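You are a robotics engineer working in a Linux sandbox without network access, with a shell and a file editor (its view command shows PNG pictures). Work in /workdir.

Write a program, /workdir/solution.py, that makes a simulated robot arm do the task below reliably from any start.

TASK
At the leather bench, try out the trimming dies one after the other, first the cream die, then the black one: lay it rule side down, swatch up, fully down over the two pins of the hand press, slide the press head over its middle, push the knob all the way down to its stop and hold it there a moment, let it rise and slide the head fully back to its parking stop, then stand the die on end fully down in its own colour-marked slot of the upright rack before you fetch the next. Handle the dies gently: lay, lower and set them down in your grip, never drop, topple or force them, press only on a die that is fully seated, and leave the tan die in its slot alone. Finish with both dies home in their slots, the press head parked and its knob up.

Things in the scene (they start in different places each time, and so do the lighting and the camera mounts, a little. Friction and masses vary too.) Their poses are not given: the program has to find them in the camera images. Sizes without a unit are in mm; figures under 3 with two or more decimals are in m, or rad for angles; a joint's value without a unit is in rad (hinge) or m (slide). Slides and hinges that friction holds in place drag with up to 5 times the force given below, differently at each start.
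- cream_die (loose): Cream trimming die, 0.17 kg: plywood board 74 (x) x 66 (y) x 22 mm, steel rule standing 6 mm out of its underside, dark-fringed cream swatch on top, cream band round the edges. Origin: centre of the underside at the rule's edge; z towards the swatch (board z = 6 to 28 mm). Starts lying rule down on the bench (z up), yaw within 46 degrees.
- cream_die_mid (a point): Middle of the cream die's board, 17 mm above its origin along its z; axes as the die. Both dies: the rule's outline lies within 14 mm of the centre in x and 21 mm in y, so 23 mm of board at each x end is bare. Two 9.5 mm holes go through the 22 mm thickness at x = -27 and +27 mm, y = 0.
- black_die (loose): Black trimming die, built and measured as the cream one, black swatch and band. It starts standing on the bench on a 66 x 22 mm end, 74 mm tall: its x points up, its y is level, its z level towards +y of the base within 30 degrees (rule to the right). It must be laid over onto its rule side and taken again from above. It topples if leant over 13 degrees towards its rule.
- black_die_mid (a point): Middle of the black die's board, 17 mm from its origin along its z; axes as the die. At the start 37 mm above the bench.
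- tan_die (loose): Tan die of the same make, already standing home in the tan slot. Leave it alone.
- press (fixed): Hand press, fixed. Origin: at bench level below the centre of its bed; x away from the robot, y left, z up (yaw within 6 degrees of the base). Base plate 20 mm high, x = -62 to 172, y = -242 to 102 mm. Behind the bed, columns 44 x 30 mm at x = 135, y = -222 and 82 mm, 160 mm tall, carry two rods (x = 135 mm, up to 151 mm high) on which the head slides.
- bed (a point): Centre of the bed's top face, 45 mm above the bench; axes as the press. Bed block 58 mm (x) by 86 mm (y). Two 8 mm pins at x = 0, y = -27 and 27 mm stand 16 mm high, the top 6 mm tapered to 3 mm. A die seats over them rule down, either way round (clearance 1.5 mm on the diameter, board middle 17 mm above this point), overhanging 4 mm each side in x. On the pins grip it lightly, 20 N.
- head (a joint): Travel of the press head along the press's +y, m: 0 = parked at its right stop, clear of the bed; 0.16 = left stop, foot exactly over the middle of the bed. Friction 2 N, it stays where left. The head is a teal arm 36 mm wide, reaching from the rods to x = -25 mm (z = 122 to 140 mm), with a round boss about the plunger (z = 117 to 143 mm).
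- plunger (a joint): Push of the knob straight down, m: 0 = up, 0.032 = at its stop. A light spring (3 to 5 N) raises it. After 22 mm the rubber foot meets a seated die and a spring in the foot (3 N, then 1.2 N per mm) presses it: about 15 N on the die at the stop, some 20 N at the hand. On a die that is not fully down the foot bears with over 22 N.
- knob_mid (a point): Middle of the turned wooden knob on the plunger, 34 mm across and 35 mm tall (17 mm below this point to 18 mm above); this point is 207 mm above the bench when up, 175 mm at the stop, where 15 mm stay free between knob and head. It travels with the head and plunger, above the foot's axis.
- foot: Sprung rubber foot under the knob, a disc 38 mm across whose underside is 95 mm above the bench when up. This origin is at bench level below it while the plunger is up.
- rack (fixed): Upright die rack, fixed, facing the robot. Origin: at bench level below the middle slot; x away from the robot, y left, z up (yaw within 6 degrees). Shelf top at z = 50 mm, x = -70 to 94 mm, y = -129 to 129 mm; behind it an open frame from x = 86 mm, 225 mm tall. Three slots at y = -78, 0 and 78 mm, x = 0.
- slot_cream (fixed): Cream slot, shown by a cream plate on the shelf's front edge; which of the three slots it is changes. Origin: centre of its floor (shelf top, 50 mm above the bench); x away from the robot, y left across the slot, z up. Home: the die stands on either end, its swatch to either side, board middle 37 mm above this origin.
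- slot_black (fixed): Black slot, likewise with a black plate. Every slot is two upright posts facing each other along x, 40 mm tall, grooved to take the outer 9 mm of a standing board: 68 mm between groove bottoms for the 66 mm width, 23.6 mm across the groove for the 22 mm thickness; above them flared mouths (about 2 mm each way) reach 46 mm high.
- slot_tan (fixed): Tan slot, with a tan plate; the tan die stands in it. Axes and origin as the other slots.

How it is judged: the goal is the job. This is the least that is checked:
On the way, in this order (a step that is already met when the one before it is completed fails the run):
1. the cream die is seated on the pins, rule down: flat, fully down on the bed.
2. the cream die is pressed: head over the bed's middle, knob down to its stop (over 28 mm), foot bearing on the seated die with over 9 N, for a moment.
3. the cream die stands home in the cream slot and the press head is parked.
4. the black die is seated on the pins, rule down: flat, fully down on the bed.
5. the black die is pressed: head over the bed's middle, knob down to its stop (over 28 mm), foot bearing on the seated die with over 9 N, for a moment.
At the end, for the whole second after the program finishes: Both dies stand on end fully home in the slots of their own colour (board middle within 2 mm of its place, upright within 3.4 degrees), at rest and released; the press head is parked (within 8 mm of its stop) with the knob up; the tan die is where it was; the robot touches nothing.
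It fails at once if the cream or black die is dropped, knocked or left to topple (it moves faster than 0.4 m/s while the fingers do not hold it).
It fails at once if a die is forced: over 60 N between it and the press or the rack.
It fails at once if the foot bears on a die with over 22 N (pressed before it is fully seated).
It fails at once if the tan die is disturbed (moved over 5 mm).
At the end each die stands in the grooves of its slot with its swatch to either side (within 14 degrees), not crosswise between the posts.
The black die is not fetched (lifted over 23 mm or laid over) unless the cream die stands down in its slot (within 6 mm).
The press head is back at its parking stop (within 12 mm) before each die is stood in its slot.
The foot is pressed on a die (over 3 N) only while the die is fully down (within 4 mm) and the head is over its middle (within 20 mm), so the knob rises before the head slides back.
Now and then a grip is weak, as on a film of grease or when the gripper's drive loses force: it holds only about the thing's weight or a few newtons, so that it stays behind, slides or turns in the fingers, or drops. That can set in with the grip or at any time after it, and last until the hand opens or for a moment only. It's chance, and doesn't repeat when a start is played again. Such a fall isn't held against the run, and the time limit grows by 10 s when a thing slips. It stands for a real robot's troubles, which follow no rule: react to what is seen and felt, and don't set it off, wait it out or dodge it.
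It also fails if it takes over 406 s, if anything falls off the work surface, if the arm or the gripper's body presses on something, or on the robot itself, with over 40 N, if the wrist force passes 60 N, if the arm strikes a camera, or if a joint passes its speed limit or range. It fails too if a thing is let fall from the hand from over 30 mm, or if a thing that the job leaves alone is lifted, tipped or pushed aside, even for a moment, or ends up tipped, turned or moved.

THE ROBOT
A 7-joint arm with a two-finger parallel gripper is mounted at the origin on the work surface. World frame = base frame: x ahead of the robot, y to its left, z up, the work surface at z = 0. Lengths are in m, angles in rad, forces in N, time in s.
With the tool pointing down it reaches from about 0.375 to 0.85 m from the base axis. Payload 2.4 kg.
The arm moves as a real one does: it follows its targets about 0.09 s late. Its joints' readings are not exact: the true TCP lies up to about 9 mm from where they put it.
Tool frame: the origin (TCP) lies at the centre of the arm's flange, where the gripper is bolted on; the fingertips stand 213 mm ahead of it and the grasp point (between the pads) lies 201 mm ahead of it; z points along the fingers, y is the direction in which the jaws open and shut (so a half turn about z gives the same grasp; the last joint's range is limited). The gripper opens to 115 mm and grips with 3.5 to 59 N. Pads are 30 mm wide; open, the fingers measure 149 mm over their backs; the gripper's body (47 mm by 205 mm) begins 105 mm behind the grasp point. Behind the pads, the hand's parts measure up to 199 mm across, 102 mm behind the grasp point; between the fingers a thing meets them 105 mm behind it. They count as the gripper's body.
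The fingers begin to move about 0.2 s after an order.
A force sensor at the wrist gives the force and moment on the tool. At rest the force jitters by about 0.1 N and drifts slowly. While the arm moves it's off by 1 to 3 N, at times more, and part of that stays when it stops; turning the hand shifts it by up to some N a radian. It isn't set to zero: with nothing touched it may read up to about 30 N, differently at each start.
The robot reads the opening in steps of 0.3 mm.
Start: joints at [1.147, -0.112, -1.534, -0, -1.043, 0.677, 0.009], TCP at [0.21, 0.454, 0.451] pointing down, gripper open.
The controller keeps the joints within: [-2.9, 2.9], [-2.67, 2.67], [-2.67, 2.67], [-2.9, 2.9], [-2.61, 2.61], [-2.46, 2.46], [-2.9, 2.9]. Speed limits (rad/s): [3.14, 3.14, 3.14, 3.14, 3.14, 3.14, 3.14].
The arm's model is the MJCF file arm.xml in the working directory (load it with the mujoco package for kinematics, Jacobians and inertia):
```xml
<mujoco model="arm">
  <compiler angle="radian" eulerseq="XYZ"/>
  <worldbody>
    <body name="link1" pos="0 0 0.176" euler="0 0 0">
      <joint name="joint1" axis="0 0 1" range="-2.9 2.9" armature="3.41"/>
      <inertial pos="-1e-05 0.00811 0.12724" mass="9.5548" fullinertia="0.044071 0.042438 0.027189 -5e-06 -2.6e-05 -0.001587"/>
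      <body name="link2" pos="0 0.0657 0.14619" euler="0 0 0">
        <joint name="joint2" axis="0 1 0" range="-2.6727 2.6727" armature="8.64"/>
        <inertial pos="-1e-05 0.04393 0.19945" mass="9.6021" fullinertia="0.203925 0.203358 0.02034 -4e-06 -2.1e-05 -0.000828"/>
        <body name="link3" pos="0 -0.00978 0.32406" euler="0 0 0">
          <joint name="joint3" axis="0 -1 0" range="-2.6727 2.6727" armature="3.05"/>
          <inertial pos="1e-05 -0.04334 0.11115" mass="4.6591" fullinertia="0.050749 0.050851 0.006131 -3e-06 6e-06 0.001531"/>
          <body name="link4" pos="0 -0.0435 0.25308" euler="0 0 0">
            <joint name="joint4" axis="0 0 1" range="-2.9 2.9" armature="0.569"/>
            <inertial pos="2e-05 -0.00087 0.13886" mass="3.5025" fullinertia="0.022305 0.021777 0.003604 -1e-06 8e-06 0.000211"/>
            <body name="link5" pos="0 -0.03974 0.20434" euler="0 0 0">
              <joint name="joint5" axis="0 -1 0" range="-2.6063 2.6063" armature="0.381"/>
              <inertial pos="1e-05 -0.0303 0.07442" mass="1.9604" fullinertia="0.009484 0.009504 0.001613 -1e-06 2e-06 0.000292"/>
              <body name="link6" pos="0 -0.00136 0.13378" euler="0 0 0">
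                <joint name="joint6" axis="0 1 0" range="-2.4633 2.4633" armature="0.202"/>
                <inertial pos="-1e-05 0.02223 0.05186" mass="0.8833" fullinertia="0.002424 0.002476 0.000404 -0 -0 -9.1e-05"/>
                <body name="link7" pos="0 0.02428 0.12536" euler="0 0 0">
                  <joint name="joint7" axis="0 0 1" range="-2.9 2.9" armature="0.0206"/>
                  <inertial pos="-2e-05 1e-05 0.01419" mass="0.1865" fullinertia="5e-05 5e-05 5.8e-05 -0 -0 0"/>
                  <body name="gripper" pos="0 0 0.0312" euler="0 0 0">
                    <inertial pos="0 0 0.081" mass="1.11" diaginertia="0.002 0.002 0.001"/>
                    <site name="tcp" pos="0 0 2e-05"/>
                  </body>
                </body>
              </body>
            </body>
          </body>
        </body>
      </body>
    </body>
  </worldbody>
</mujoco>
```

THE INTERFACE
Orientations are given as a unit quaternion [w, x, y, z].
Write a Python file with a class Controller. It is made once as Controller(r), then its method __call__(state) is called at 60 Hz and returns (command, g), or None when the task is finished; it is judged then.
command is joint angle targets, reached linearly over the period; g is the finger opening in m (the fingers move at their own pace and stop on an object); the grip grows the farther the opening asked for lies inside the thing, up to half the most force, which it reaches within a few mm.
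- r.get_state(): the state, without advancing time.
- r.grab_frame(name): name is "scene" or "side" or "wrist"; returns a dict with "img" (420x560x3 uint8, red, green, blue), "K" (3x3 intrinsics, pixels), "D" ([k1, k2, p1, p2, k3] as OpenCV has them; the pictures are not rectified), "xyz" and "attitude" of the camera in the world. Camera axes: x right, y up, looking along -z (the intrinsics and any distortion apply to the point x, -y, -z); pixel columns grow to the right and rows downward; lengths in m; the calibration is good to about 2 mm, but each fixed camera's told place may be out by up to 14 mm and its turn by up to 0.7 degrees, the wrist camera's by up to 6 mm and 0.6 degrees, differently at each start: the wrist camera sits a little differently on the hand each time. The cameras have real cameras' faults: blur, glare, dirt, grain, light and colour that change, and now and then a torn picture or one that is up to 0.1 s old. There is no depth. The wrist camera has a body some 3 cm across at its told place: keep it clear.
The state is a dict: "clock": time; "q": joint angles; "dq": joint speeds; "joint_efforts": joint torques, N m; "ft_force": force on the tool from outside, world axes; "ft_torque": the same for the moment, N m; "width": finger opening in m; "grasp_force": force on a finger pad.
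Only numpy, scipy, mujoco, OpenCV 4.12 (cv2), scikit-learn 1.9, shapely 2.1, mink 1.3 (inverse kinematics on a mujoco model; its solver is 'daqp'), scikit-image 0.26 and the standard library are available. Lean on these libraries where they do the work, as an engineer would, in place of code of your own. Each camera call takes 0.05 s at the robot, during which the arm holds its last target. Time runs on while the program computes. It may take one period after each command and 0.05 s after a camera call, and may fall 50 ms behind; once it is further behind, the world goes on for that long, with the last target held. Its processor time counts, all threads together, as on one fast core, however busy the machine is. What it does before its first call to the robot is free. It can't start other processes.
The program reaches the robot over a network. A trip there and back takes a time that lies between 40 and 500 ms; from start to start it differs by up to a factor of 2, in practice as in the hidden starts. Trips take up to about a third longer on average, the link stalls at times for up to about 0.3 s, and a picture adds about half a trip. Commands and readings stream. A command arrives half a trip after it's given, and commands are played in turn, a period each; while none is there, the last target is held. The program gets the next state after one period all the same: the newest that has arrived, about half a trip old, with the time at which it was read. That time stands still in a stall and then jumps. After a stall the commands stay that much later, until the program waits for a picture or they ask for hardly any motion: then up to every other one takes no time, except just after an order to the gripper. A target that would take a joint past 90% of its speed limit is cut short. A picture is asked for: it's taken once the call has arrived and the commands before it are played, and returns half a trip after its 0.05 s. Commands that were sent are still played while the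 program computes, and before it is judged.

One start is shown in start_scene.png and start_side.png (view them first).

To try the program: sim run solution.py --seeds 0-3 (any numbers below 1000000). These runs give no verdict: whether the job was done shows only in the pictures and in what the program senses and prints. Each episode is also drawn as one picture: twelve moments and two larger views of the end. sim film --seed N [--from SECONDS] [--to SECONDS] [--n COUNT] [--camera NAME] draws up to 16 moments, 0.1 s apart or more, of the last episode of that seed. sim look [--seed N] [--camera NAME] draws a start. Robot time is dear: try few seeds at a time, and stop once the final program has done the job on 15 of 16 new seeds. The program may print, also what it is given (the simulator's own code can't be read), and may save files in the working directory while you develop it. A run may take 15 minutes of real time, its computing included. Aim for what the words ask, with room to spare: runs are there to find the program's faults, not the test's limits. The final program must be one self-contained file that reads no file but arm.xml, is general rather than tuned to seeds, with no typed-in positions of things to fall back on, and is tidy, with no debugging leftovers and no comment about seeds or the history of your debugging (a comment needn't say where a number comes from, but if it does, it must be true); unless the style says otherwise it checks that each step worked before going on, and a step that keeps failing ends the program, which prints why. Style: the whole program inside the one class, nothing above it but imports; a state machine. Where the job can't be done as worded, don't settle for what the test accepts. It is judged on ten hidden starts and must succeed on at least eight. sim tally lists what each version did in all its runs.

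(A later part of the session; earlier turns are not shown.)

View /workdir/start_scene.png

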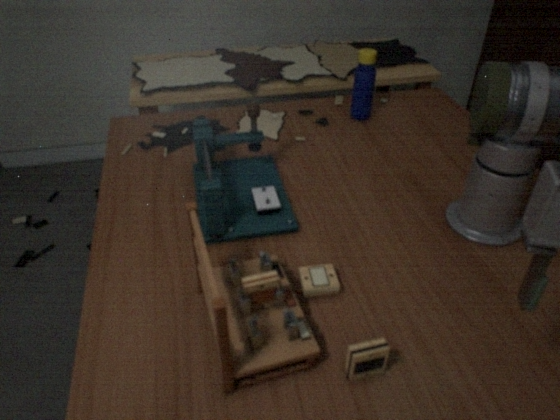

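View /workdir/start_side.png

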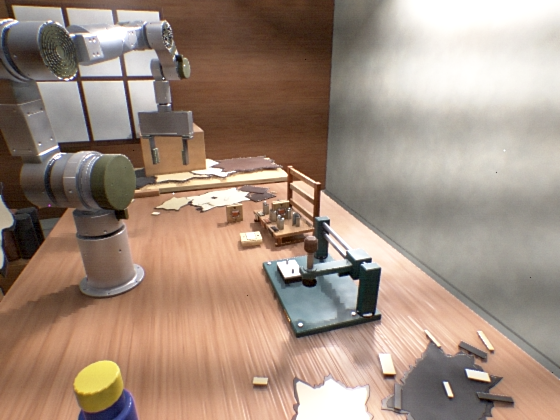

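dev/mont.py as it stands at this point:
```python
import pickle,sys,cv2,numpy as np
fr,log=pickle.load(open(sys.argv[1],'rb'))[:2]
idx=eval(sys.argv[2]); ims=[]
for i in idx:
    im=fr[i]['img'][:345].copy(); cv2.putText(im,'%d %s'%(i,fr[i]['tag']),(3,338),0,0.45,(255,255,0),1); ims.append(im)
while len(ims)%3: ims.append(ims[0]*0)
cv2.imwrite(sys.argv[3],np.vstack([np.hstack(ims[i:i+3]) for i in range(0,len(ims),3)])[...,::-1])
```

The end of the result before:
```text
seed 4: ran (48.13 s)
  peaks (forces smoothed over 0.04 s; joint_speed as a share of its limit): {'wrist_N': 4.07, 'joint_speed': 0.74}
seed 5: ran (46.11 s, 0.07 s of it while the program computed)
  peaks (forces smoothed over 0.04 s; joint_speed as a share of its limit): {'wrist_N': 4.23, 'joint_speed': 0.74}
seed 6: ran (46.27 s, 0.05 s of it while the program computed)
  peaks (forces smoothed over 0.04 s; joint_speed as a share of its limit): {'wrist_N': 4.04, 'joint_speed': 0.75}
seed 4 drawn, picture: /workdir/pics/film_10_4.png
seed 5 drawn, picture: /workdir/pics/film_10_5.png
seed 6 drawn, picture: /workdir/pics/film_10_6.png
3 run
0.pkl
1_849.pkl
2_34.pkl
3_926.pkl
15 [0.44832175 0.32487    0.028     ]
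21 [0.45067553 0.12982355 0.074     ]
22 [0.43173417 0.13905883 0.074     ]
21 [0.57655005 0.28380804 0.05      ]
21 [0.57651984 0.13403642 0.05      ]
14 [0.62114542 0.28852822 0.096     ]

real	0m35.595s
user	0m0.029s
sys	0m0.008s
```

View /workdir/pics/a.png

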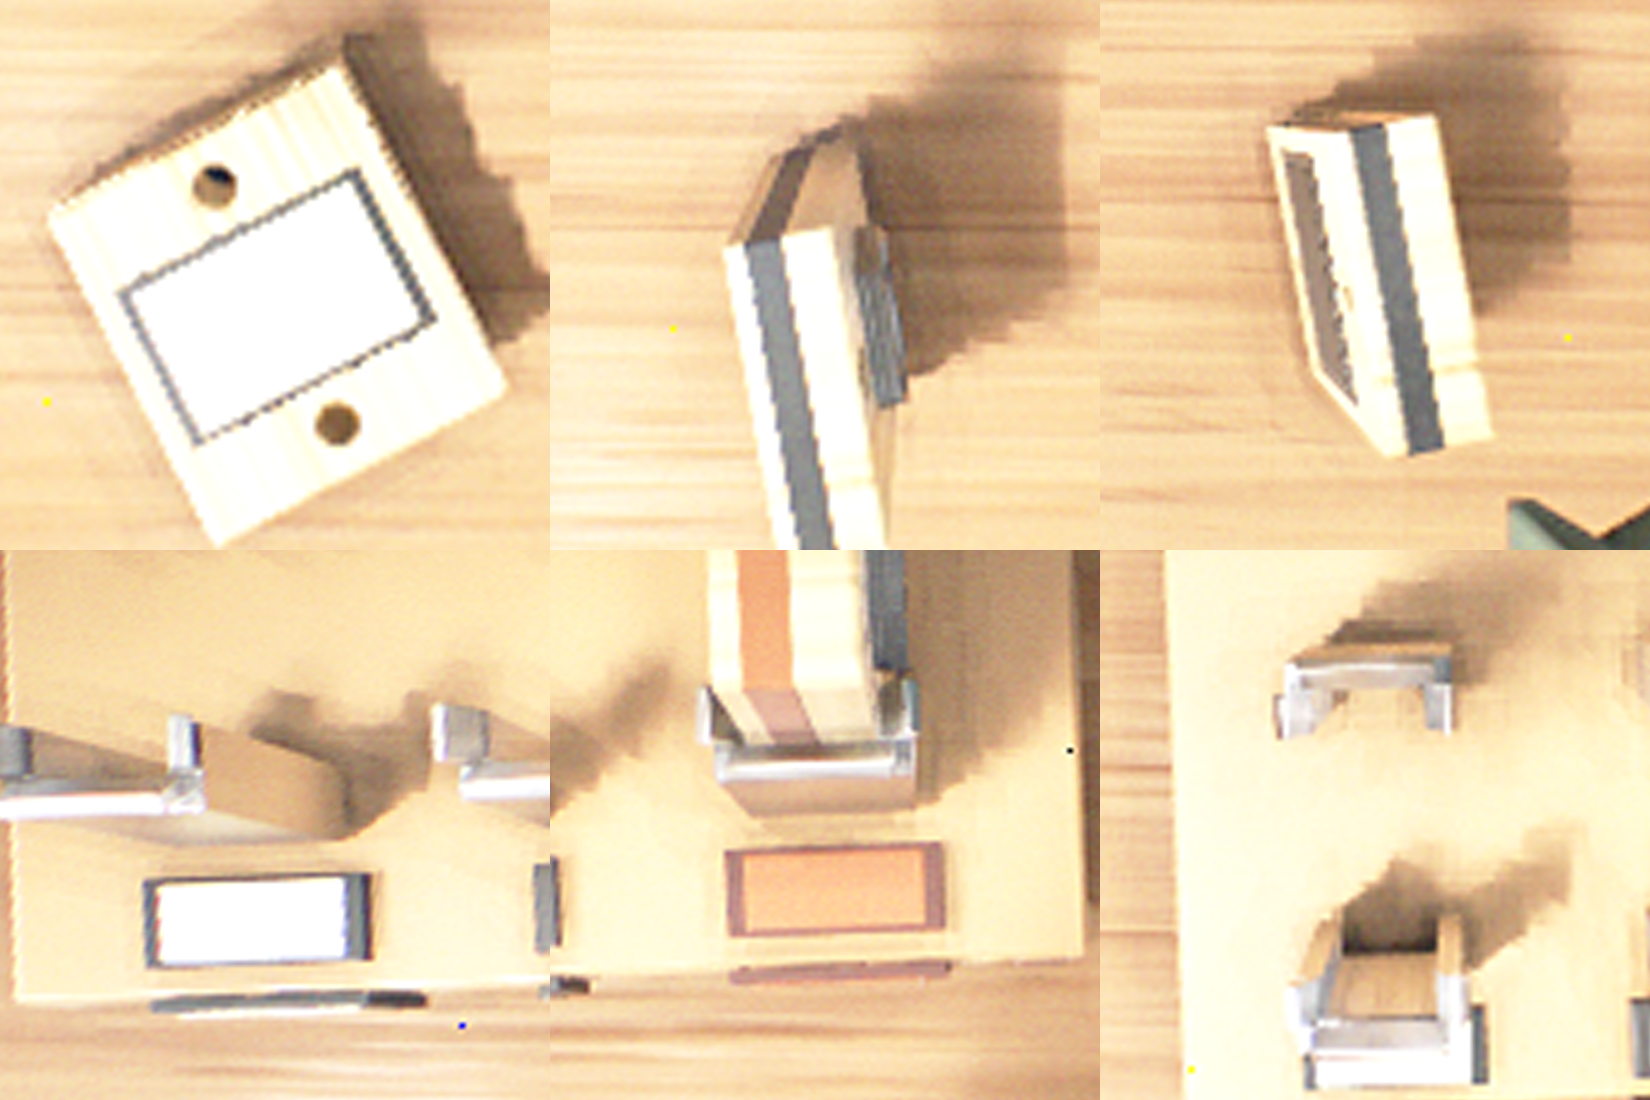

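```bash
cd /workdir; for k in 1_849 2_34 3_926; do python dev/mont.py dev/d1/$k.pkl '[1,3,6,12,14,20]' pics/t$k.png; done; python -c "
import cv2,numpy as np
cv2.imwrite('pics/a.png',np.vstack([cv2.imread('pics/t%s.png'%k) for k in ('1_849','2_34','3_926')]))"
```

View /workdir/pics/a.png

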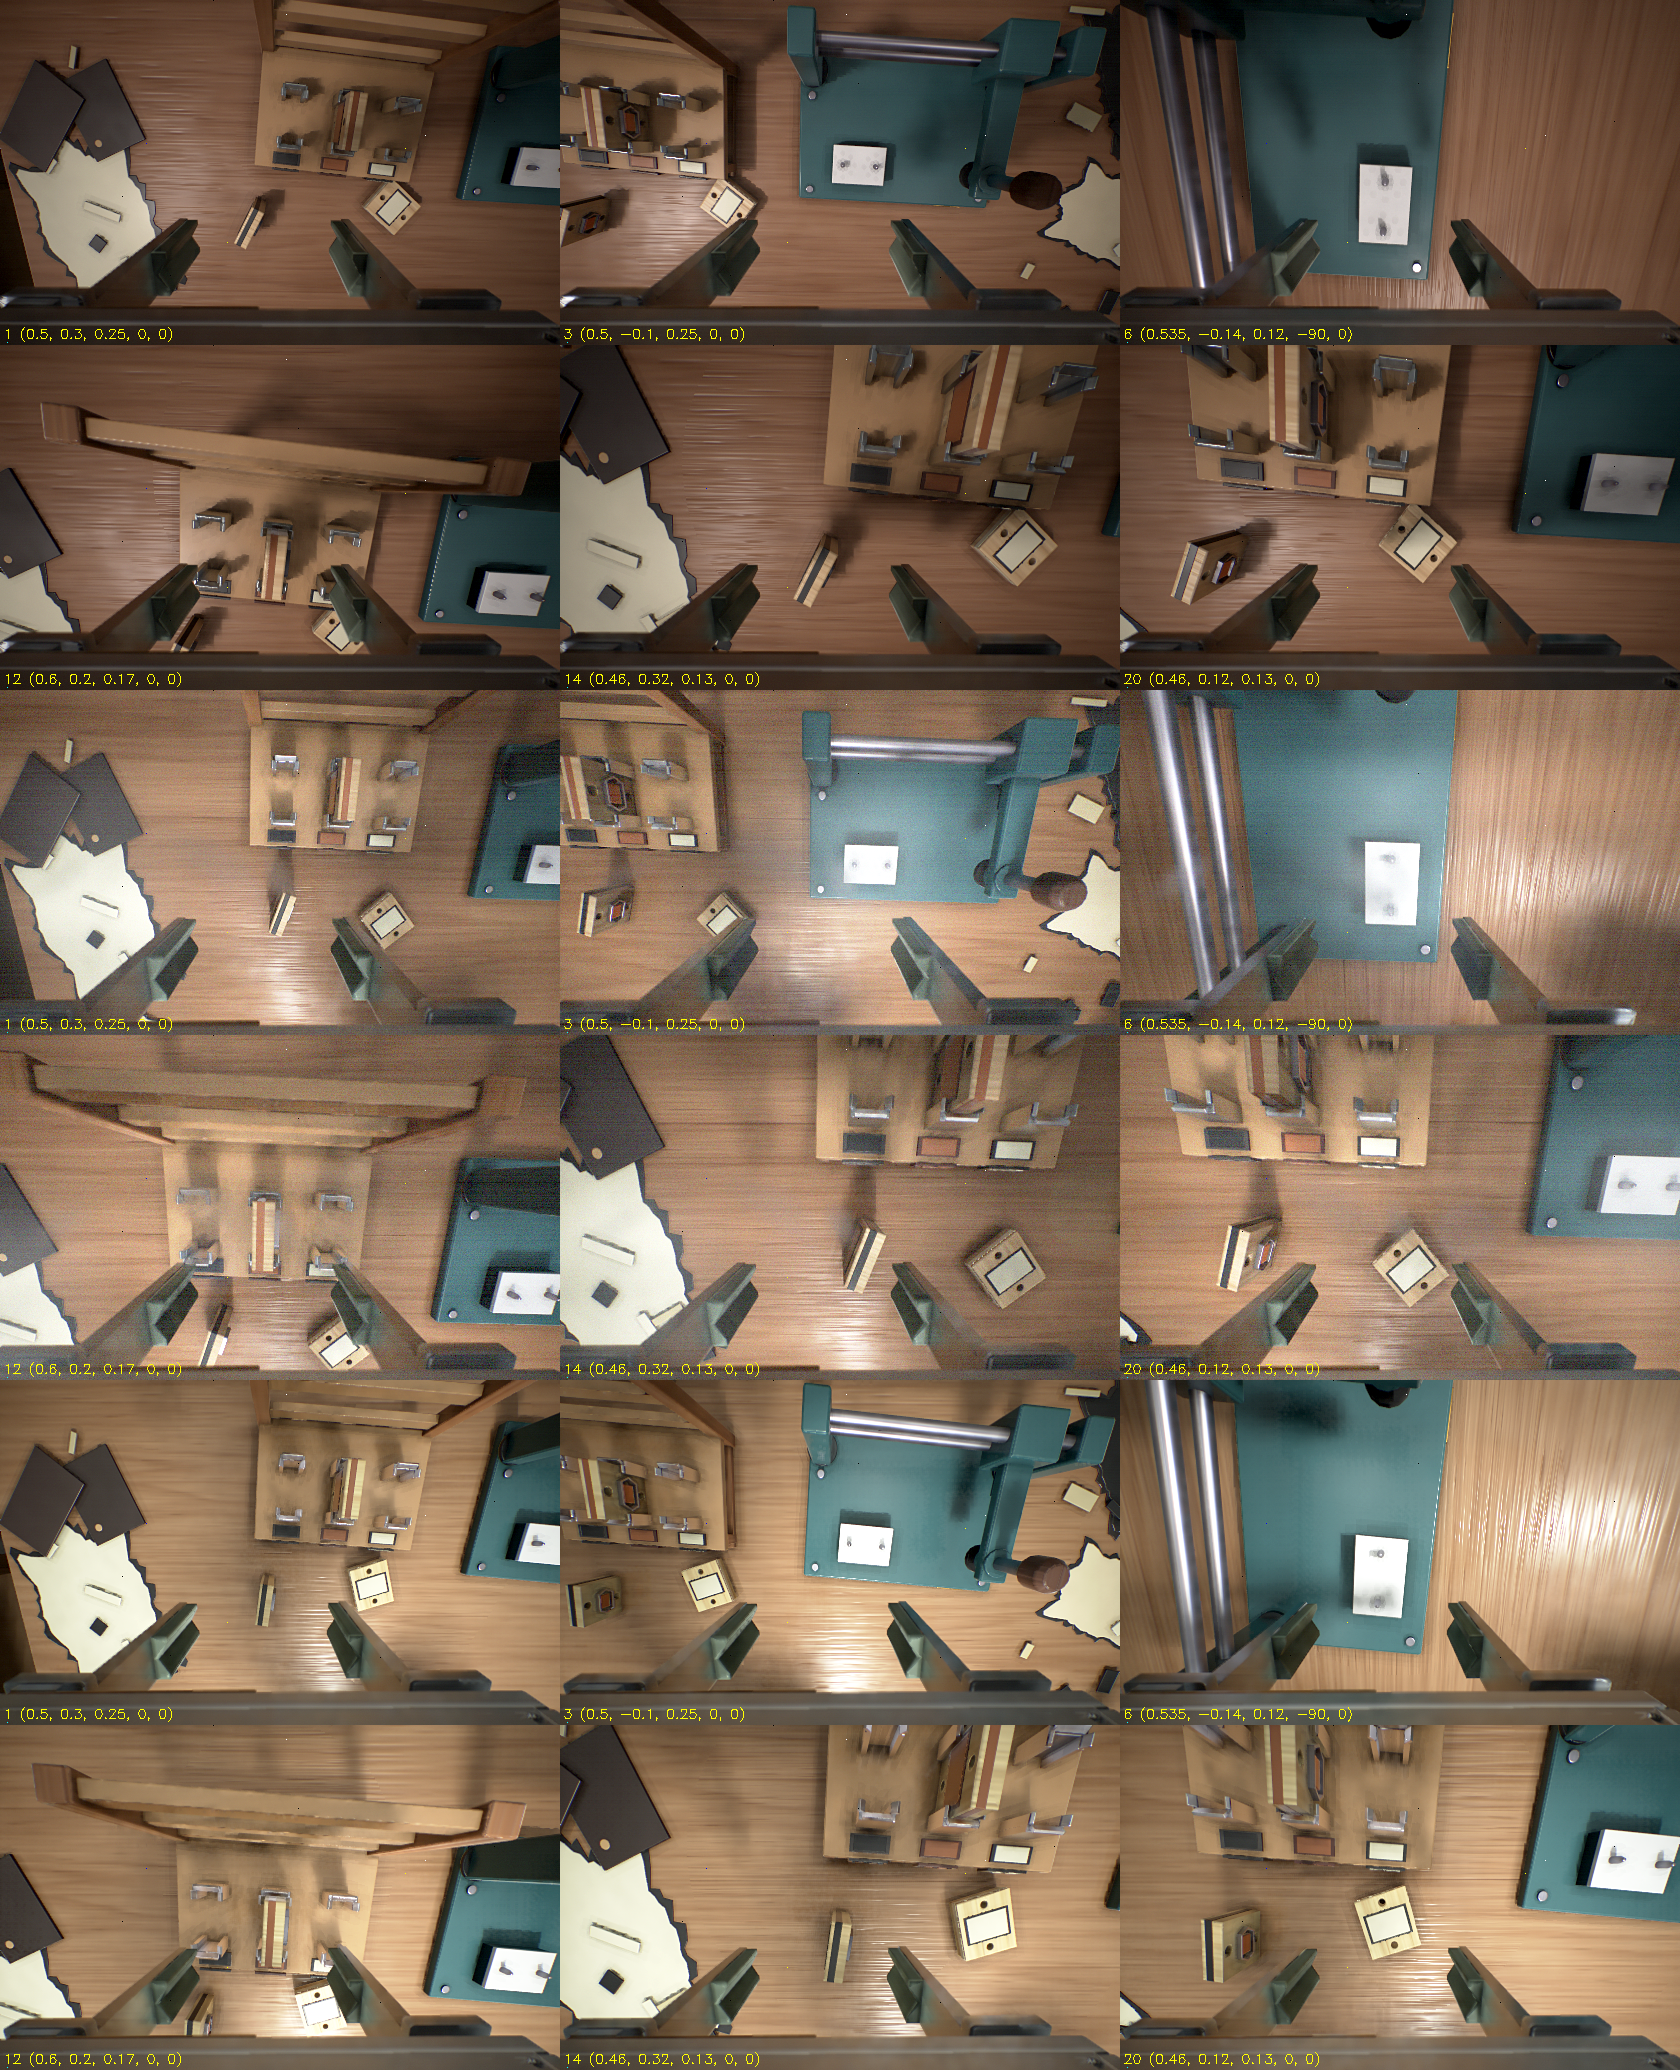

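```bash
cd /workdir; cat > dev/vis.py <<'E'
import numpy as np, cv2, mujoco, pickle
from scipy.spatial.transform import Rotation
from scipy.optimize import least_squares
from scipy.ndimage import gaussian_filter1d
np.set_printoptions(precision=2,suppress=True,linewidth=170)
ANY,DARK,LINE=0,1,2
def pose(p=(0,0,0),rv=(0,0,0)):
    T=np.eye(4);T[:3,:3]=cv2.Rodrigues(np.array(rv,float))[0];T[:3,3]=p;return T
def ap(T,P): return P@T[:3,:3].T+T[:3,3]
def outline(corners,normal,kind,step=14,tag=0):
    c=np.array(corners,float);mid=c.mean(0);rows=[]
    for a,b in zip(c,np.roll(c,-1,0)):
        L=np.linalg.norm(b-a);n=max(1,round(L/step));inw=np.cross(normal,(b-a)/L);inw*=np.sign(inw@(mid-a))
        for i in range(n): rows.append(np.r_[(a+(b-a)*i/n)/1e3,(a+(b-a)*(i+1)/n)/1e3,normal,inw,kind,tag])
    return np.array(rows)
def rect(c,half,axis,sign,kind,step=14,tag=0):
    u,v=[np.eye(3)[k]*half[k] for k in range(3) if k!=axis];c=np.array(c,float)
    return outline([c-u-v,c+u-v,c+u+v,c-u+v],np.eye(3)[axis]*sign,kind,step,tag)
def disc(c,r,sign,kind,tag=0):
    a=np.arange(8)*np.pi/4
    return outline(np.array(c)+r*1.05*np.c_[np.cos(a),np.sin(a),0*a],np.array([0,0,sign]),kind,tag=tag)
def die(col):
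    h=np.array([37,33,11.]);E=[]
    for ax in range(3):
        for s in(-1,1):
            E.append(rect(np.eye(3)[ax]*h*s,h,ax,s,ANY,tag=1))
            if ax<2:
                b=rect(np.eye(3)[ax]*h*s+[0,0,2.5],[37,33,3.5],ax,s,ANY if col=='cream' else DARK,tag=2);E.append(b[abs(b[:,11])>.5])
    E.append(rect([0,0,11.5],[16,26,0],2,1,LINE,tag=3) if col=='cream' else rect([0,0,11.5],[17,27,0],2,1,DARK,tag=3))
    E+=[disc([x,0,11],4.75,1,DARK,tag=4) for x in(-27,27)]
    return np.vstack(E)
def press():
    b=rect([0,0,45],[29,43,0],2,1,DARK,tag=1);b[:,9:12]*=-1
    return np.vstack([b,rect([55,-70,20],[117,172,0],2,1,ANY,30,tag=2)])
def rack():
    s=rect([12,0,50],[82,129,0],2,1,ANY,25,tag=2)
    return np.vstack([rect([-56,y,50.5],[9,22,0],2,1,DARK,10,tag=1) for y in(-78,0,78)]+[s[s[:,0]+s[:,3]<.14]])
m=mujoco.MjModel.from_xml_path('/workdir/arm.xml');d=mujoco.MjData(m)
def fk(q):
    d.qpos[:]=q;mujoco.mj_kinematics(m,d);T=np.eye(4);T[:3,:3]=d.site_xmat[0].reshape(3,3);T[:3,3]=d.site_xpos[0];return T
def prep(f):
    T=np.eye(4);T[:3,:3]=Rotation.from_quat(f['attitude'],scalar_first=True).as_matrix()@np.diag([1,-1,-1]);T[:3,3]=f['xyz']
    f['q']=f['st']['q'];f['mount']=np.linalg.inv(fk(f['q']))@T;f['T']=T
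    d.qvel[:]=0;mujoco.mj_forward(m,d);f['tau']=d.qfrc_bias.copy()
    f['f']=cv2.medianBlur(f['img'],1).astype('f4');return f
def proj(f,P):
    z=np.maximum(P[...,2:],1e-3);return P[...,:2]/z*np.diag(f['K'])[:2]+f['K'][:2,2]
def handmask(f):
    w=f['st']['width']/2;M=np.ones((420,560),'u1');M[305:]=0;Ti=np.linalg.inv(f['mount'])
    for s in(-1,1):
        P=np.array([[x,s*y,z] for x in(-.02,.02) for y in(w-.005,w+.022) for z in(.1,.218)])
        cv2.fillConvexPoly(M,cv2.convexHull(proj(f,ap(Ti,P)).astype('i4')),0)
    return M
def measure(f,C,E,reach,mask=True):
    A,B=ap(C,E[:,:3]),ap(C,E[:,3:6]);M=(A+B)/2
    a,b=proj(f,A),proj(f,B);mid=proj(f,M);t=b-a;L=np.linalg.norm(t,axis=1)
    ok=(-(E[:,6:9]@C[:3,:3].T*M).sum(1)/np.linalg.norm(M,axis=1)>.25)&(L>1.5)&(M[:,2]>.05)&(abs(mid-[280,210])<[268,200]).all(1)
    if mask: ok[ok]&=f['mask'][mid[ok,1].astype(int),mid[ok,0].astype(int)]>0
    E,a,t,mid,L,M=E[ok],a[ok],t[ok],mid[ok],L[ok],M[ok]
    if not len(E): return E,mid,mid,np.zeros(0)
    n=np.c_[-t[:,1],t[:,0]]/L[:,None];n*=np.sign(((proj(f,M+1e-3*E[:,9:12]@C[:3,:3].T)-mid)*n).sum(1))[:,None]
    s=np.arange(-reach-3,reach+3.01,.5);u=np.linspace(.12,.88,7)
    g=(a[:,None,None]+t[:,None,None]*u[:,None,None]+n[:,None,None]*s[:,None]).astype('f4')
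    pr=cv2.remap(f['f'],g.reshape(-1,len(s),2),None,cv2.INTER_LINEAR,borderMode=cv2.BORDER_REPLICATE).reshape(len(E),7,len(s),3).mean(1)
    pr/=pr.mean((1,2),keepdims=True)+15
    g1=gaussian_filter1d(pr,1.3,1,1)*2;g2=gaussian_filter1d(pr.mean(2),1.8,1,2)*6
    k=E[:,12:13];r=np.where(k==ANY,np.sqrt((g1**2).mean(2)),np.where(k==DARK,-g1.mean(2),g2))
    pk=(r>=np.roll(r,1,1))&(r>np.roll(r,-1,1))&(abs(s)<=reach)&(r>0)
    sc=np.where(pk,np.sqrt(abs(r))*np.exp(-.5*(s/reach)**2*1.5),0);j=np.clip(sc.argmax(1),1,len(s)-2);i=np.arange(len(E))
    y0,y1,y2=r[i,j-1],r[i,j],r[i,j+1];off=s[j]+.25*(y0-y2)/np.minimum(y0-2*y1+y2,-1e-9)
    w=np.where(sc.max(1)>0,y1**2/(y1**2+.04**2),0);off[w==0]=0
    return E,mid+n*off[:,None],n,w*np.sqrt(np.minimum(L,10)/10)
def res(f,C,o):
    E,p,n,w=o;return ((proj(f,ap(C,(E[:,:3]+E[:,3:6])/2))-p)*n).sum(1)
def detect(f,T,E,z,yaws,box,K=3,px=.0015):
    xs,ys=np.arange(box[0],box[1],px),np.arange(box[2],box[3],px);X,Y=np.meshgrid(xs,ys)
    g=proj(f,ap(np.linalg.inv(T),np.dstack([X,Y,0*X+z]))).astype('f4')
    o=np.log(cv2.GaussianBlur(cv2.remap(f['f'],g,None,cv2.INTER_LINEAR),(0,0),.7)+15)
    ok=cv2.erode(cv2.remap(f['mask'],g,None,cv2.INTER_NEAREST),np.ones((7,7),'u1'))
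    gx,gy=cv2.Scharr(o,-1,1,0)/32,cv2.Scharr(o,-1,0,1)/32
    F=np.dstack([(gx*gx-gy*gy).mean(2),(2*gx*gy).mean(2)])*(ok/((gx*gx+gy*gy).mean(2)+.05**2))[...,None];F=cv2.GaussianBlur(F.astype('f4'),(0,0),.8)
    P=np.concatenate([E[:,:2]+(E[:,3:5]-E[:,:2])*u for u in(.1,.3,.5,.7,.9)]);th=np.tile(np.arctan2(E[:,10],E[:,9]),5)
    r=int(np.linalg.norm(P,axis=1).max()/px)+2;best=np.zeros(X.shape,'f4');arg=best.copy()
    for a in yaws:
        Q=np.rint(P@pose(rv=(0,0,a))[:2,:2].T/px).astype(int)+r;k=np.zeros((2,2*r+1,2*r+1),'f4')
        np.add.at(k[0],(Q[:,1],Q[:,0]),np.cos(2*(th+a)));np.add.at(k[1],(Q[:,1],Q[:,0]),np.sin(2*(th+a)))
        s=sum(cv2.filter2D(F[...,c],-1,k[c],borderType=cv2.BORDER_CONSTANT) for c in(0,1))/len(P);arg[s>best]=a;best=np.maximum(best,s)
    out=[]
    for _ in range(K):
        j,i=np.unravel_index(best.argmax(),best.shape);out.append((best[j,i],xs[i],ys[j],arg[j,i]));cv2.circle(best,(int(i),int(j)),8,0,-1)
    return out
def draw(f,C,E,im,col=(0,255,0),S=1,o=None):
    if o is None:o=measure(f,C,E,2)
    E=o[0]
    for a,b in zip(proj(f,ap(C,E[:,:3])),proj(f,ap(C,E[:,3:6]))): cv2.line(im,tuple(np.rint(((a+.5)*S-.5)*16).astype(int)),tuple(np.rint(((b+.5)*S-.5)*16).astype(int)),col,1,cv2.LINE_AA,4)
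E
cat > dev/ba.py <<'E'
import sys,time;sys.path.insert(0,'dev')
from vis import *
import glob
STAND=pose(rv=(0,-np.pi/2,0))
def run(fn,NP,show=False,free=None):
    fr=[prep(f) for f in pickle.load(open(fn,'rb'))[0]]
    for f in fr:f['mask']=handmask(f)
    mod={'press':press(),'rack':rack(),'cream':die('cream'),'black':die('black')}
    base={'press':pose(),'rack':pose(),'cream':pose((0,0,.017)),'black':pose((0,0,.037))@STAND}
    X={}
    for n,i,z,yw in(('press',3,.045,range(-8,9,2)),('rack',2,.05,range(-8,9,2)),('cream',1,.028,range(-90,90,6)),('black',2,.074,range(-126,-53,6))):
        E=mod[n].copy();B=base[n]
        for k in(0,3):E[:,k:k+3]=ap(B,E[:,k:k+3])
        for k in(6,9):E[:,k:k+3]=E[:,k:k+3]@B[:3,:3].T
        E=E[(E[:,8]>.9)&(abs(E[:,2]-z)<.002)];t=time.time()
        c=sorted(sum([detect(fr[k],fr[k]['T'],E,z,np.radians(yw),(.3,.8,-.35,.5)) for k in ([i] if n in('press','rack') else [1,2])],[]))[::-1]
        if show:print(n,np.array(c)[:4].round(3).tolist(),time.time()-t)
        X[n]=c[0][1:]
    names=list(X);x=np.r_[np.zeros(24),np.concatenate([X[n] for n in names])]
    sig=np.r_[[.003]*3,[.006]*3,[.004]*7,[1e-4]*7,[.01,.01,2,2]]
    if NP<24:sig[NP:]*=1e-3
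    def cams(x): return [np.linalg.inv(fk(f['q']+x[6:13]+x[13:20]*f['tau'])@f['mount']@pose(x[:3],x[3:6])) for f in fr]
    def objs(x): return [pose((*x[24+3*i:26+3*i],0),(0,0,x[26+3*i]))@base[n] for i,n in enumerate(names)]
    K0=fr[0]['K'].copy()
    def setK(x):
        K=K0.copy();K[0,0]*=1+x[20];K[1,1]*=1+x[21];K[:2,2]+=x[22:24]
        for f in fr:f['K']=K
    for reach in(9,7,5,3,2,2):
        setK(x);Cs,Os=cams(x),objs(x)
        obs=[(i,j,measure(f,Cs[i]@Os[j],mod[n],reach)) for i,f in enumerate(fr) for j,n in enumerate(names)];obs=[o for o in obs if len(o[2][0])>5]
        def fun(x):
            setK(x);Cs,Os=cams(x),objs(x);r=np.concatenate([res(fr[i],Cs[i]@Os[j],o) for i,j,o in obs]);w=np.concatenate([o[2][3] for o in obs]);c=reach/4
            return np.r_[np.sign(r)*w*c*np.sqrt(np.log1p((r/c)**2))/.6,x[:24]/sig]
        S=least_squares(fun,x,x_scale=np.r_[sig,[.003]*12],max_nfev=8);x=S.x
    print(fn,NP,'cost',round(S.cost,1),'cam',x[:3]*1e3,x[3:6]*1e3,'dq',x[6:13]*1e3,'sag',x[13:20]*1e3*[1,50,50,5,5,1,1],'K',x[20:22]*100,x[22:24])
    setK(x);Cs,Os=cams(x),objs(x)
    if show:
      for j,n in enumerate(names):
        out=[]
        for i,jj,o in obs:
            if jj!=j or len(o[0])<20:continue
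            s=least_squares(lambda y:res(fr[i],Cs[i]@pose((*y,0))@Os[j],o)*o[3],[0,0],loss='cauchy',f_scale=.4,x_scale=1e-3);out.append('%d:%.1f,%.1f'%(i,*s.x*1e3))
        print('  ',n,x[24+3*j:27+3*j]*1e3,' '.join(out))
    return fr,Cs,Os,obs,x,mod
if __name__=='__main__':
  for fn in sorted(glob.glob('dev/d1/*.pkl')):
    run(fn,6);r=run(fn,13,True);run(fn,20);run(fn,24)
E
time python dev/ba.py
```

```text
dev/d1/0.pkl 6 cost 641.1 cam [-4.95 -1.19 -0.3 ] [ 5.23 14.71  0.45] dq [ 0. -0.  0. -0.  0. -0. -0.] sag [-0.  0.  0. -0.  0. -0. -0.] K [ 0. -0.] [ 0. -0.]
press [[0.618, 0.53, -0.168, -0.105], [0.382, 0.528, -0.18, -0.105], [0.34, 0.572, 0.288, 0.035]] 0.2098381519317627
rack [[0.521, 0.617, 0.213, 0.035], [0.322, 0.774, 0.226, 0.035], [0.321, 0.774, 0.208, 0.035]] 0.16148066520690918
cream [[0.549, 0.441, 0.327, 0.524], [0.26, 0.533, -0.155, 1.466], [0.257, 0.527, -0.188, 1.466], [0.235, 0.489, 0.352, 0.524]] 1.2687368392944336
black [[0.603, 0.425, 0.135, -1.361], [0.498, 0.444, 0.138, -1.466], [0.468, 0.618, 0.135, -1.571], [0.454, 0.63, 0.112, -1.466]] 0.5085785388946533
dev/d1/0.pkl 13 cost 476.0 cam [-2.91 -3.22  1.73] [3.33 7.12 1.78] dq [ 0.02 -9.83  0.96 -3.74  4.   -0.04 -0.44] sag [-0.  0. -0.  0. -0. -0.  0.] K [ 0. -0.] [-0. -0.]
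   press [ 538.31 -171.99  -98.64] 1:0.2,1.2 2:0.1,0.5 3:0.3,-0.4 4:-0.1,-0.6 5:0.5,-0.6 6:-0.0,0.1 7:-0.3,-0.8 8:-0.1,-0.2 9:-0.6,-0.5 10:-0.5,-0.9 11:0.2,0.9 12:0.4,0.4 13:-0.0,1.1 20:-0.7,0.1 21:-0.1,0.1
   rack [625.83 213.06  41.39] 0:0.2,0.1 1:-0.0,-0.2 2:0.0,-0.0 3:0.1,0.2 4:0.0,0.3 8:-0.4,-1.4 9:0.1,0.2 11:0.1,0.2 12:-0.6,-0.0 13:-0.6,-0.1 14:-0.8,-0.2 15:0.3,-0.2 17:0.4,-0.2 18:-0.1,0.1 21:0.4,0.0 22:0.0,0.1 23:-0.0,0.1 24:-0.0,0.1 25:-0.0,0.1
   cream [450.84 327.09 479.72] 0:-0.1,-0.0 1:0.4,0.3 2:0.5,0.2 3:-0.1,-0.2 4:-0.2,-0.2 8:-0.1,-0.3 9:0.0,-0.1 11:0.1,0.1 13:0.6,0.7 14:-0.0,0.2 15:0.1,0.3 16:0.2,-0.2 17:-0.0,0.1 18:-0.1,0.2 21:-0.1,0.0 22:-0.1,-0.2 23:-0.1,-0.2 24:-0.1,-0.1 25:-0.1,-0.1
   black [  433.81   134.58 -1392.62] 0:0.7,-1.0 1:-0.0,0.1 2:0.0,0.1 3:2.0,0.0 4:2.5,0.4 8:0.1,-2.6 9:2.2,0.2 10:0.4,0.1 15:-0.0,-0.1 17:-0.1,-0.3 19:0.0,0.1 20:0.2,0.0 21:-0.2,0.2 22:-0.3,-0.1 23:-0.4,-0.1 24:-0.3,-0.0 25:-0.2,-0.0
dev/d1/0.pkl 20 cost 472.7 cam [-2.87 -3.2   1.62] [3.38 7.15 1.74] dq [ 0.02 -8.2   2.41 -3.56  4.   -0.37 -0.49] sag [ 0.    1.78 -1.7   0.3  -0.35  0.01  0.  ] K [-0. -0.] [-0. -0.]
dev/d1/0.pkl 24 cost 469.1 cam [-3.   -3.47  2.16] [5.03 7.17 1.66] dq [ 0.02 -7.68  2.67 -3.43  2.95 -1.75 -0.49] sag [-0.    2.17 -1.84  0.32 -0.23  0.01  0.  ] K [-0.2  -0.17] [-0.13 -0.7 ]
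dev/d1/1_849.pkl 6 cost 673.8 cam [-2.43  6.77 -2.47] [  3.53   3.05 -10.17] dq [ 0. -0.  0. -0.  0. -0. -0.] sag [ 0.  0.  0. -0.  0. -0. -0.] K [ 0. -0.] [-0.  0.]
press [[0.873, 0.543, -0.149, -0.035], [0.565, 0.542, -0.161, -0.035], [0.456, 0.543, -0.135, -0.035]] 0.22106361389160156
rack [[0.49, 0.602, 0.19, -0.105], [0.357, 0.611, 0.265, -0.105], [0.328, 0.594, 0.112, -0.105]] 0.14893198013305664
cream [[0.655, 0.471, 0.082, 0.838], [0.58, 0.473, 0.082, 0.838], [0.299, 0.542, -0.135, -1.571], [0.282, 0.539, -0.167, 1.466]] 1.3019680976867676
black [[0.718, 0.452, 0.333, -2.094], [0.597, 0.602, 0.198, -1.676], [0.551, 0.608, 0.175, -1.676], [0.534, 0.47, 0.324, -1.99]] 0.5131590366363525
dev/d1/1_849.pkl 13 cost 466.7 cam [-1.73  4.5  -0.34] [ 0.33  0.08 -5.56] dq [ 0.02 -8.35  3.27 -3.77  2.55 -1.25 -2.62] sag [ 0.  0.  0.  0. -0. -0.  0.] K [-0.  0.] [-0. -0.]
   press [ 543.85 -150.72  -46.62] 1:0.1,1.3 2:0.1,0.6 3:0.1,-0.4 4:-0.7,-0.9 5:-0.0,-0.1 6:0.1,-0.3 7:-0.2,0.2 8:-0.1,-0.7 9:-0.1,-0.1 10:0.5,0.7 11:-0.1,0.3 12:0.0,0.5 19:-0.7,0.2 20:0.2,-0.2
   rack [603.61 192.19 -95.99] 0:0.2,0.0 1:-0.2,-0.1 2:-0.2,-0.1 3:0.2,0.3 4:-0.1,1.0 7:-0.4,-0.8 8:0.1,0.4 9:0.3,0.4 10:0.0,0.1 11:-0.5,0.0 12:-0.6,-0.2 13:-0.9,-0.0 14:0.2,-0.1 16:0.2,-0.3 17:-0.0,0.0 18:0.0,0.8 20:0.1,0.1 21:-0.1,-0.3 22:0.0,-0.0 23:-0.0,-0.0
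   cream [474.99  81.38 888.16] 0:-0.1,-0.2 1:-0.2,0.0 2:0.3,0.2 3:-0.3,-0.3 4:-0.4,-0.4 7:-0.3,0.1 8:-0.4,-0.4 9:0.1,0.3 10:-0.1,0.0 11:-0.3,0.2 14:-0.1,-0.2 18:0.1,-0.2 19:0.5,0.2 20:0.2,0.1 21:0.2,-0.0 22:0.1,0.1
   black [  451.45   335.81 -2058.11] 0:-0.1,0.3 1:-0.3,0.1 2:-0.1,-0.1 3:0.3,-0.5 7:0.6,-3.4 8:-0.1,1.0 10:0.1,-0.1 13:-0.2,0.1 14:-0.3,0.1 15:-0.1,-0.2 16:0.9,-0.5 17:-0.1,0.1 20:0.2,-0.2
dev/d1/1_849.pkl 20 cost 455.7 cam [-1.63  4.5  -0.52] [ 0.51 -0.1  -5.68] dq [ 0.02 -3.01  3.22 -3.49  1.19 -1.76 -2.69] sag [ 0.    3.28  4.06  0.37 -0.14  0.   -0.  ] K [-0.  0.] [-0. -0.]
dev/d1/1_849.pkl 24 cost 450.9 cam [-1.87  4.12  0.49] [ 2.45  0.15 -5.7 ] dq [ 0.01 -3.74  3.07 -3.39  0.38 -3.28 -2.66] sag [ 0.    2.95  3.55  0.42 -0.01  0.01 -0.  ] K [-0.36 -0.24] [-0.12 -0.83]
dev/d1/2_34.pkl 6 cost 654.0 cam [-3.63  1.45  2.76] [ 8.45  8.27 -2.39] dq [ 0. -0.  0. -0.  0. -0. -0.] sag [-0.  0.  0. -0.  0. -0. -0.] K [ 0. -0.] [ 0. -0.]
press [[0.782, 0.528, -0.167, -0.035], [0.409, 0.528, -0.18, -0.035], [0.389, 0.53, -0.155, -0.035]] 0.22671222686767578
rack [[0.505, 0.624, 0.201, -0.035], [0.321, 0.783, 0.204, -0.035], [0.303, 0.783, 0.19, -0.035]] 0.1676478385925293
cream [[0.594, 0.429, 0.088, 0.733], [0.508, 0.428, 0.087, 0.733], [0.259, 0.524, -0.189, -1.571], [0.254, 0.528, -0.153, 1.466]] 1.3042702674865723
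black [[0.603, 0.458, 0.279, -1.885], [0.512, 0.624, 0.195, -1.571], [0.443, 0.47, 0.274, -1.885], [0.437, 0.624, 0.211, -1.676]] 0.5129623413085938
dev/d1/2_34.pkl 13 cost 452.3 cam [-2.17 -0.95  5.07] [4.51 2.42 0.33] dq [ 0.02 -8.79  2.74 -3.64  1.57 -2.21 -0.42] sag [ 0.  0.  0.  0. -0. -0. -0.] K [-0.  0.] [ 0. -0.]
   press [ 535.37 -169.07  -28.61] 1:0.2,1.1 2:0.2,0.2 3:0.3,-0.5 4:0.1,-0.5 5:0.0,-0.0 6:0.0,-0.6 7:-0.2,0.1 8:-0.1,-0.6 9:-0.1,-0.4 10:0.1,0.6 11:0.1,0.3 12:-0.1,0.4 19:-0.7,0.6 20:0.1,-0.1
   rack [631.27 201.68 -41.76] 0:0.1,0.0 1:-0.0,-0.1 2:0.0,0.2 3:0.1,0.1 7:-0.5,-1.6 8:-0.1,0.0 10:-0.1,0.1 11:-0.4,0.4 12:-0.5,0.1 13:-0.6,-0.0 14:0.4,-0.2 16:0.1,-0.2 17:-0.0,0.1 20:0.3,0.1 21:-0.0,0.1 22:0.0,0.1 23:0.0,0.2
   cream [436.6   88.61 711.66] 1:-0.1,-0.3 2:0.3,-0.1 3:0.1,0.3 4:-0.0,-0.1 7:0.0,0.6 8:-0.1,0.2 9:-0.4,0.1 10:0.2,0.4 11:-0.3,0.2 14:0.0,-0.1 18:0.2,-0.1 19:0.3,0.0 20:0.2,-0.0 21:-0.0,0.0 22:-0.0,-0.1
   black [  464.62   280.9  -1934.44] 0:0.6,-0.3 1:-0.3,0.1 2:0.1,0.1 3:0.3,-0.2 7:0.8,-3.6 8:0.2,-0.1 10:0.2,-0.0 12:-0.2,0.3 13:-0.2,0.3 14:-0.5,0.0 15:-0.2,-0.3 16:-0.2,0.1 17:-0.1,0.0 20:0.2,-0.2 21:-0.0,0.0 22:-0.0,0.0 23:-0.0,0.0
dev/d1/2_34.pkl 20 cost 448.5 cam [-2.12 -0.97  4.97] [4.61 2.43 0.23] dq [ 0.02 -4.52  2.78 -3.35  0.68 -2.41 -0.46] sag [ 0.    2.82  2.93  0.32 -0.13 -0.   -0.  ] K [-0.  0.] [ 0. -0.]
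dev/d1/2_34.pkl 24 cost 447.1 cam [-2.24 -1.47  5.93] [6.81 2.9  0.19] dq [ 0.02 -4.77  2.99 -3.08 -0.56 -4.38 -0.51] sag [0.   2.61 2.51 0.39 0.02 0.   0.  ] K [-0.37 -0.24] [ 0.02 -1.01]
dev/d1/3_926.pkl 6 cost 698.2 cam [-1.14  5.46 -4.98] [ 8.64  5.04 -0.01] dq [ 0. -0.  0. -0.  0. -0. -0.] sag [ 0.  0.  0. -0.  0. -0. -0.] K [ 0. -0.] [ 0. -0.]
press [[0.843, 0.543, -0.158, -0.07], [0.457, 0.542, -0.17, -0.07], [0.455, 0.545, -0.146, -0.07]] 0.22263264656066895
rack [[0.476, 0.614, 0.192, -0.07], [0.324, 0.62, 0.268, -0.07], [0.317, 0.608, 0.114, -0.07]] 0.16255521774291992
cream [[0.69, 0.474, 0.118, 0.314], [0.621, 0.474, 0.12, 0.314], [0.333, 0.527, 0.129, 0.105], [0.281, 0.548, -0.143, 1.466]] 1.3161861896514893
black [[0.574, 0.456, 0.309, -1.676], [0.546, 0.621, 0.199, -1.676], [0.517, 0.621, 0.18, -1.676], [0.506, 0.558, -0.066, -1.676]] 0.5228271484375
dev/d1/3_926.pkl 13 cost 437.2 cam [-0.15  2.71 -3.18] [4.29 0.79 1.87] dq [ 0.02 -8.94  2.45 -3.8   3.19 -0.39  0.67] sag [-0.  0. -0.  0. -0. -0.  0.] K [-0.  0.] [ 0. -0.]
   press [ 547.64 -162.71  -88.  ] 1:0.2,0.6 2:0.1,0.0 3:0.4,-0.2 4:0.1,-0.5 5:-0.1,-0.5 6:-0.1,-0.4 7:-0.2,-0.2 8:0.2,-0.3 9:-0.1,-0.2 10:-0.4,-0.8 11:0.2,0.3 12:-0.0,0.4 19:-1.0,0.4 20:0.1,0.4
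   rack [619.69 191.44 -72.32] 0:0.2,-0.2 1:-0.1,-0.1 2:-0.1,0.1 3:-0.0,0.1 4:-0.3,-0.2 7:-0.6,-1.4 8:0.0,0.1 10:-0.0,0.2 11:-0.6,0.4 12:-0.5,0.2 13:-0.5,0.0 14:0.5,-0.1 16:0.2,-0.4 17:-0.1,0.2 20:0.5,0.2 21:0.0,0.1 22:0.0,0.1 23:0.0,0.2
   cream [477.86 117.12 292.84] 0:0.3,0.3 1:-0.1,-0.1 2:0.1,-0.1 3:0.2,0.2 4:-0.2,0.1 7:-0.4,-0.3 8:0.1,0.3 9:-0.0,0.2 10:0.1,-0.0 11:-0.2,0.0 12:-0.3,0.3 14:-0.1,-0.2 16:0.1,-0.1 18:-0.2,-0.1 19:0.2,-0.1 20:0.0,0.0 21:0.1,-0.0 22:0.0,0.0 23:-0.0,0.0
   black [  459.09   309.32 -1726.51] 0:0.4,-0.2 1:0.0,-0.0 2:-0.1,0.3 3:0.3,-0.4 8:0.2,-0.6 10:0.2,0.0 12:-0.1,0.5 13:-0.3,0.3 14:-0.5,0.1 15:-0.1,-0.1 16:-0.2,0.2 17:-0.2,0.2 20:0.0,-0.0 21:0.0,-0.1 22:0.0,-0.1 23:0.0,-0.1
dev/d1/3_926.pkl 20 cost 433.2 cam [-0.1   2.74 -3.38] [4.37 0.79 1.8 ] dq [ 0.02 -5.33  2.57 -3.5   2.39 -0.84  0.56] sag [-0.    2.36  2.07  0.37 -0.12  0.01  0.  ] K [-0.  0.] [ 0. -0.]
dev/d1/3_926.pkl 24 cost 429.7 cam [-0.31  2.35 -2.79] [6.66 0.85 1.74] dq [ 0.02 -5.72  2.45 -3.36  1.24 -2.71  0.56] sag [-0.    2.25  1.56  0.43  0.05  0.01  0.  ] K [-0.24 -0.13] [-0.16 -0.96]

real	1m41.307s
user	4m24.320s
sys	0m0.614s
```

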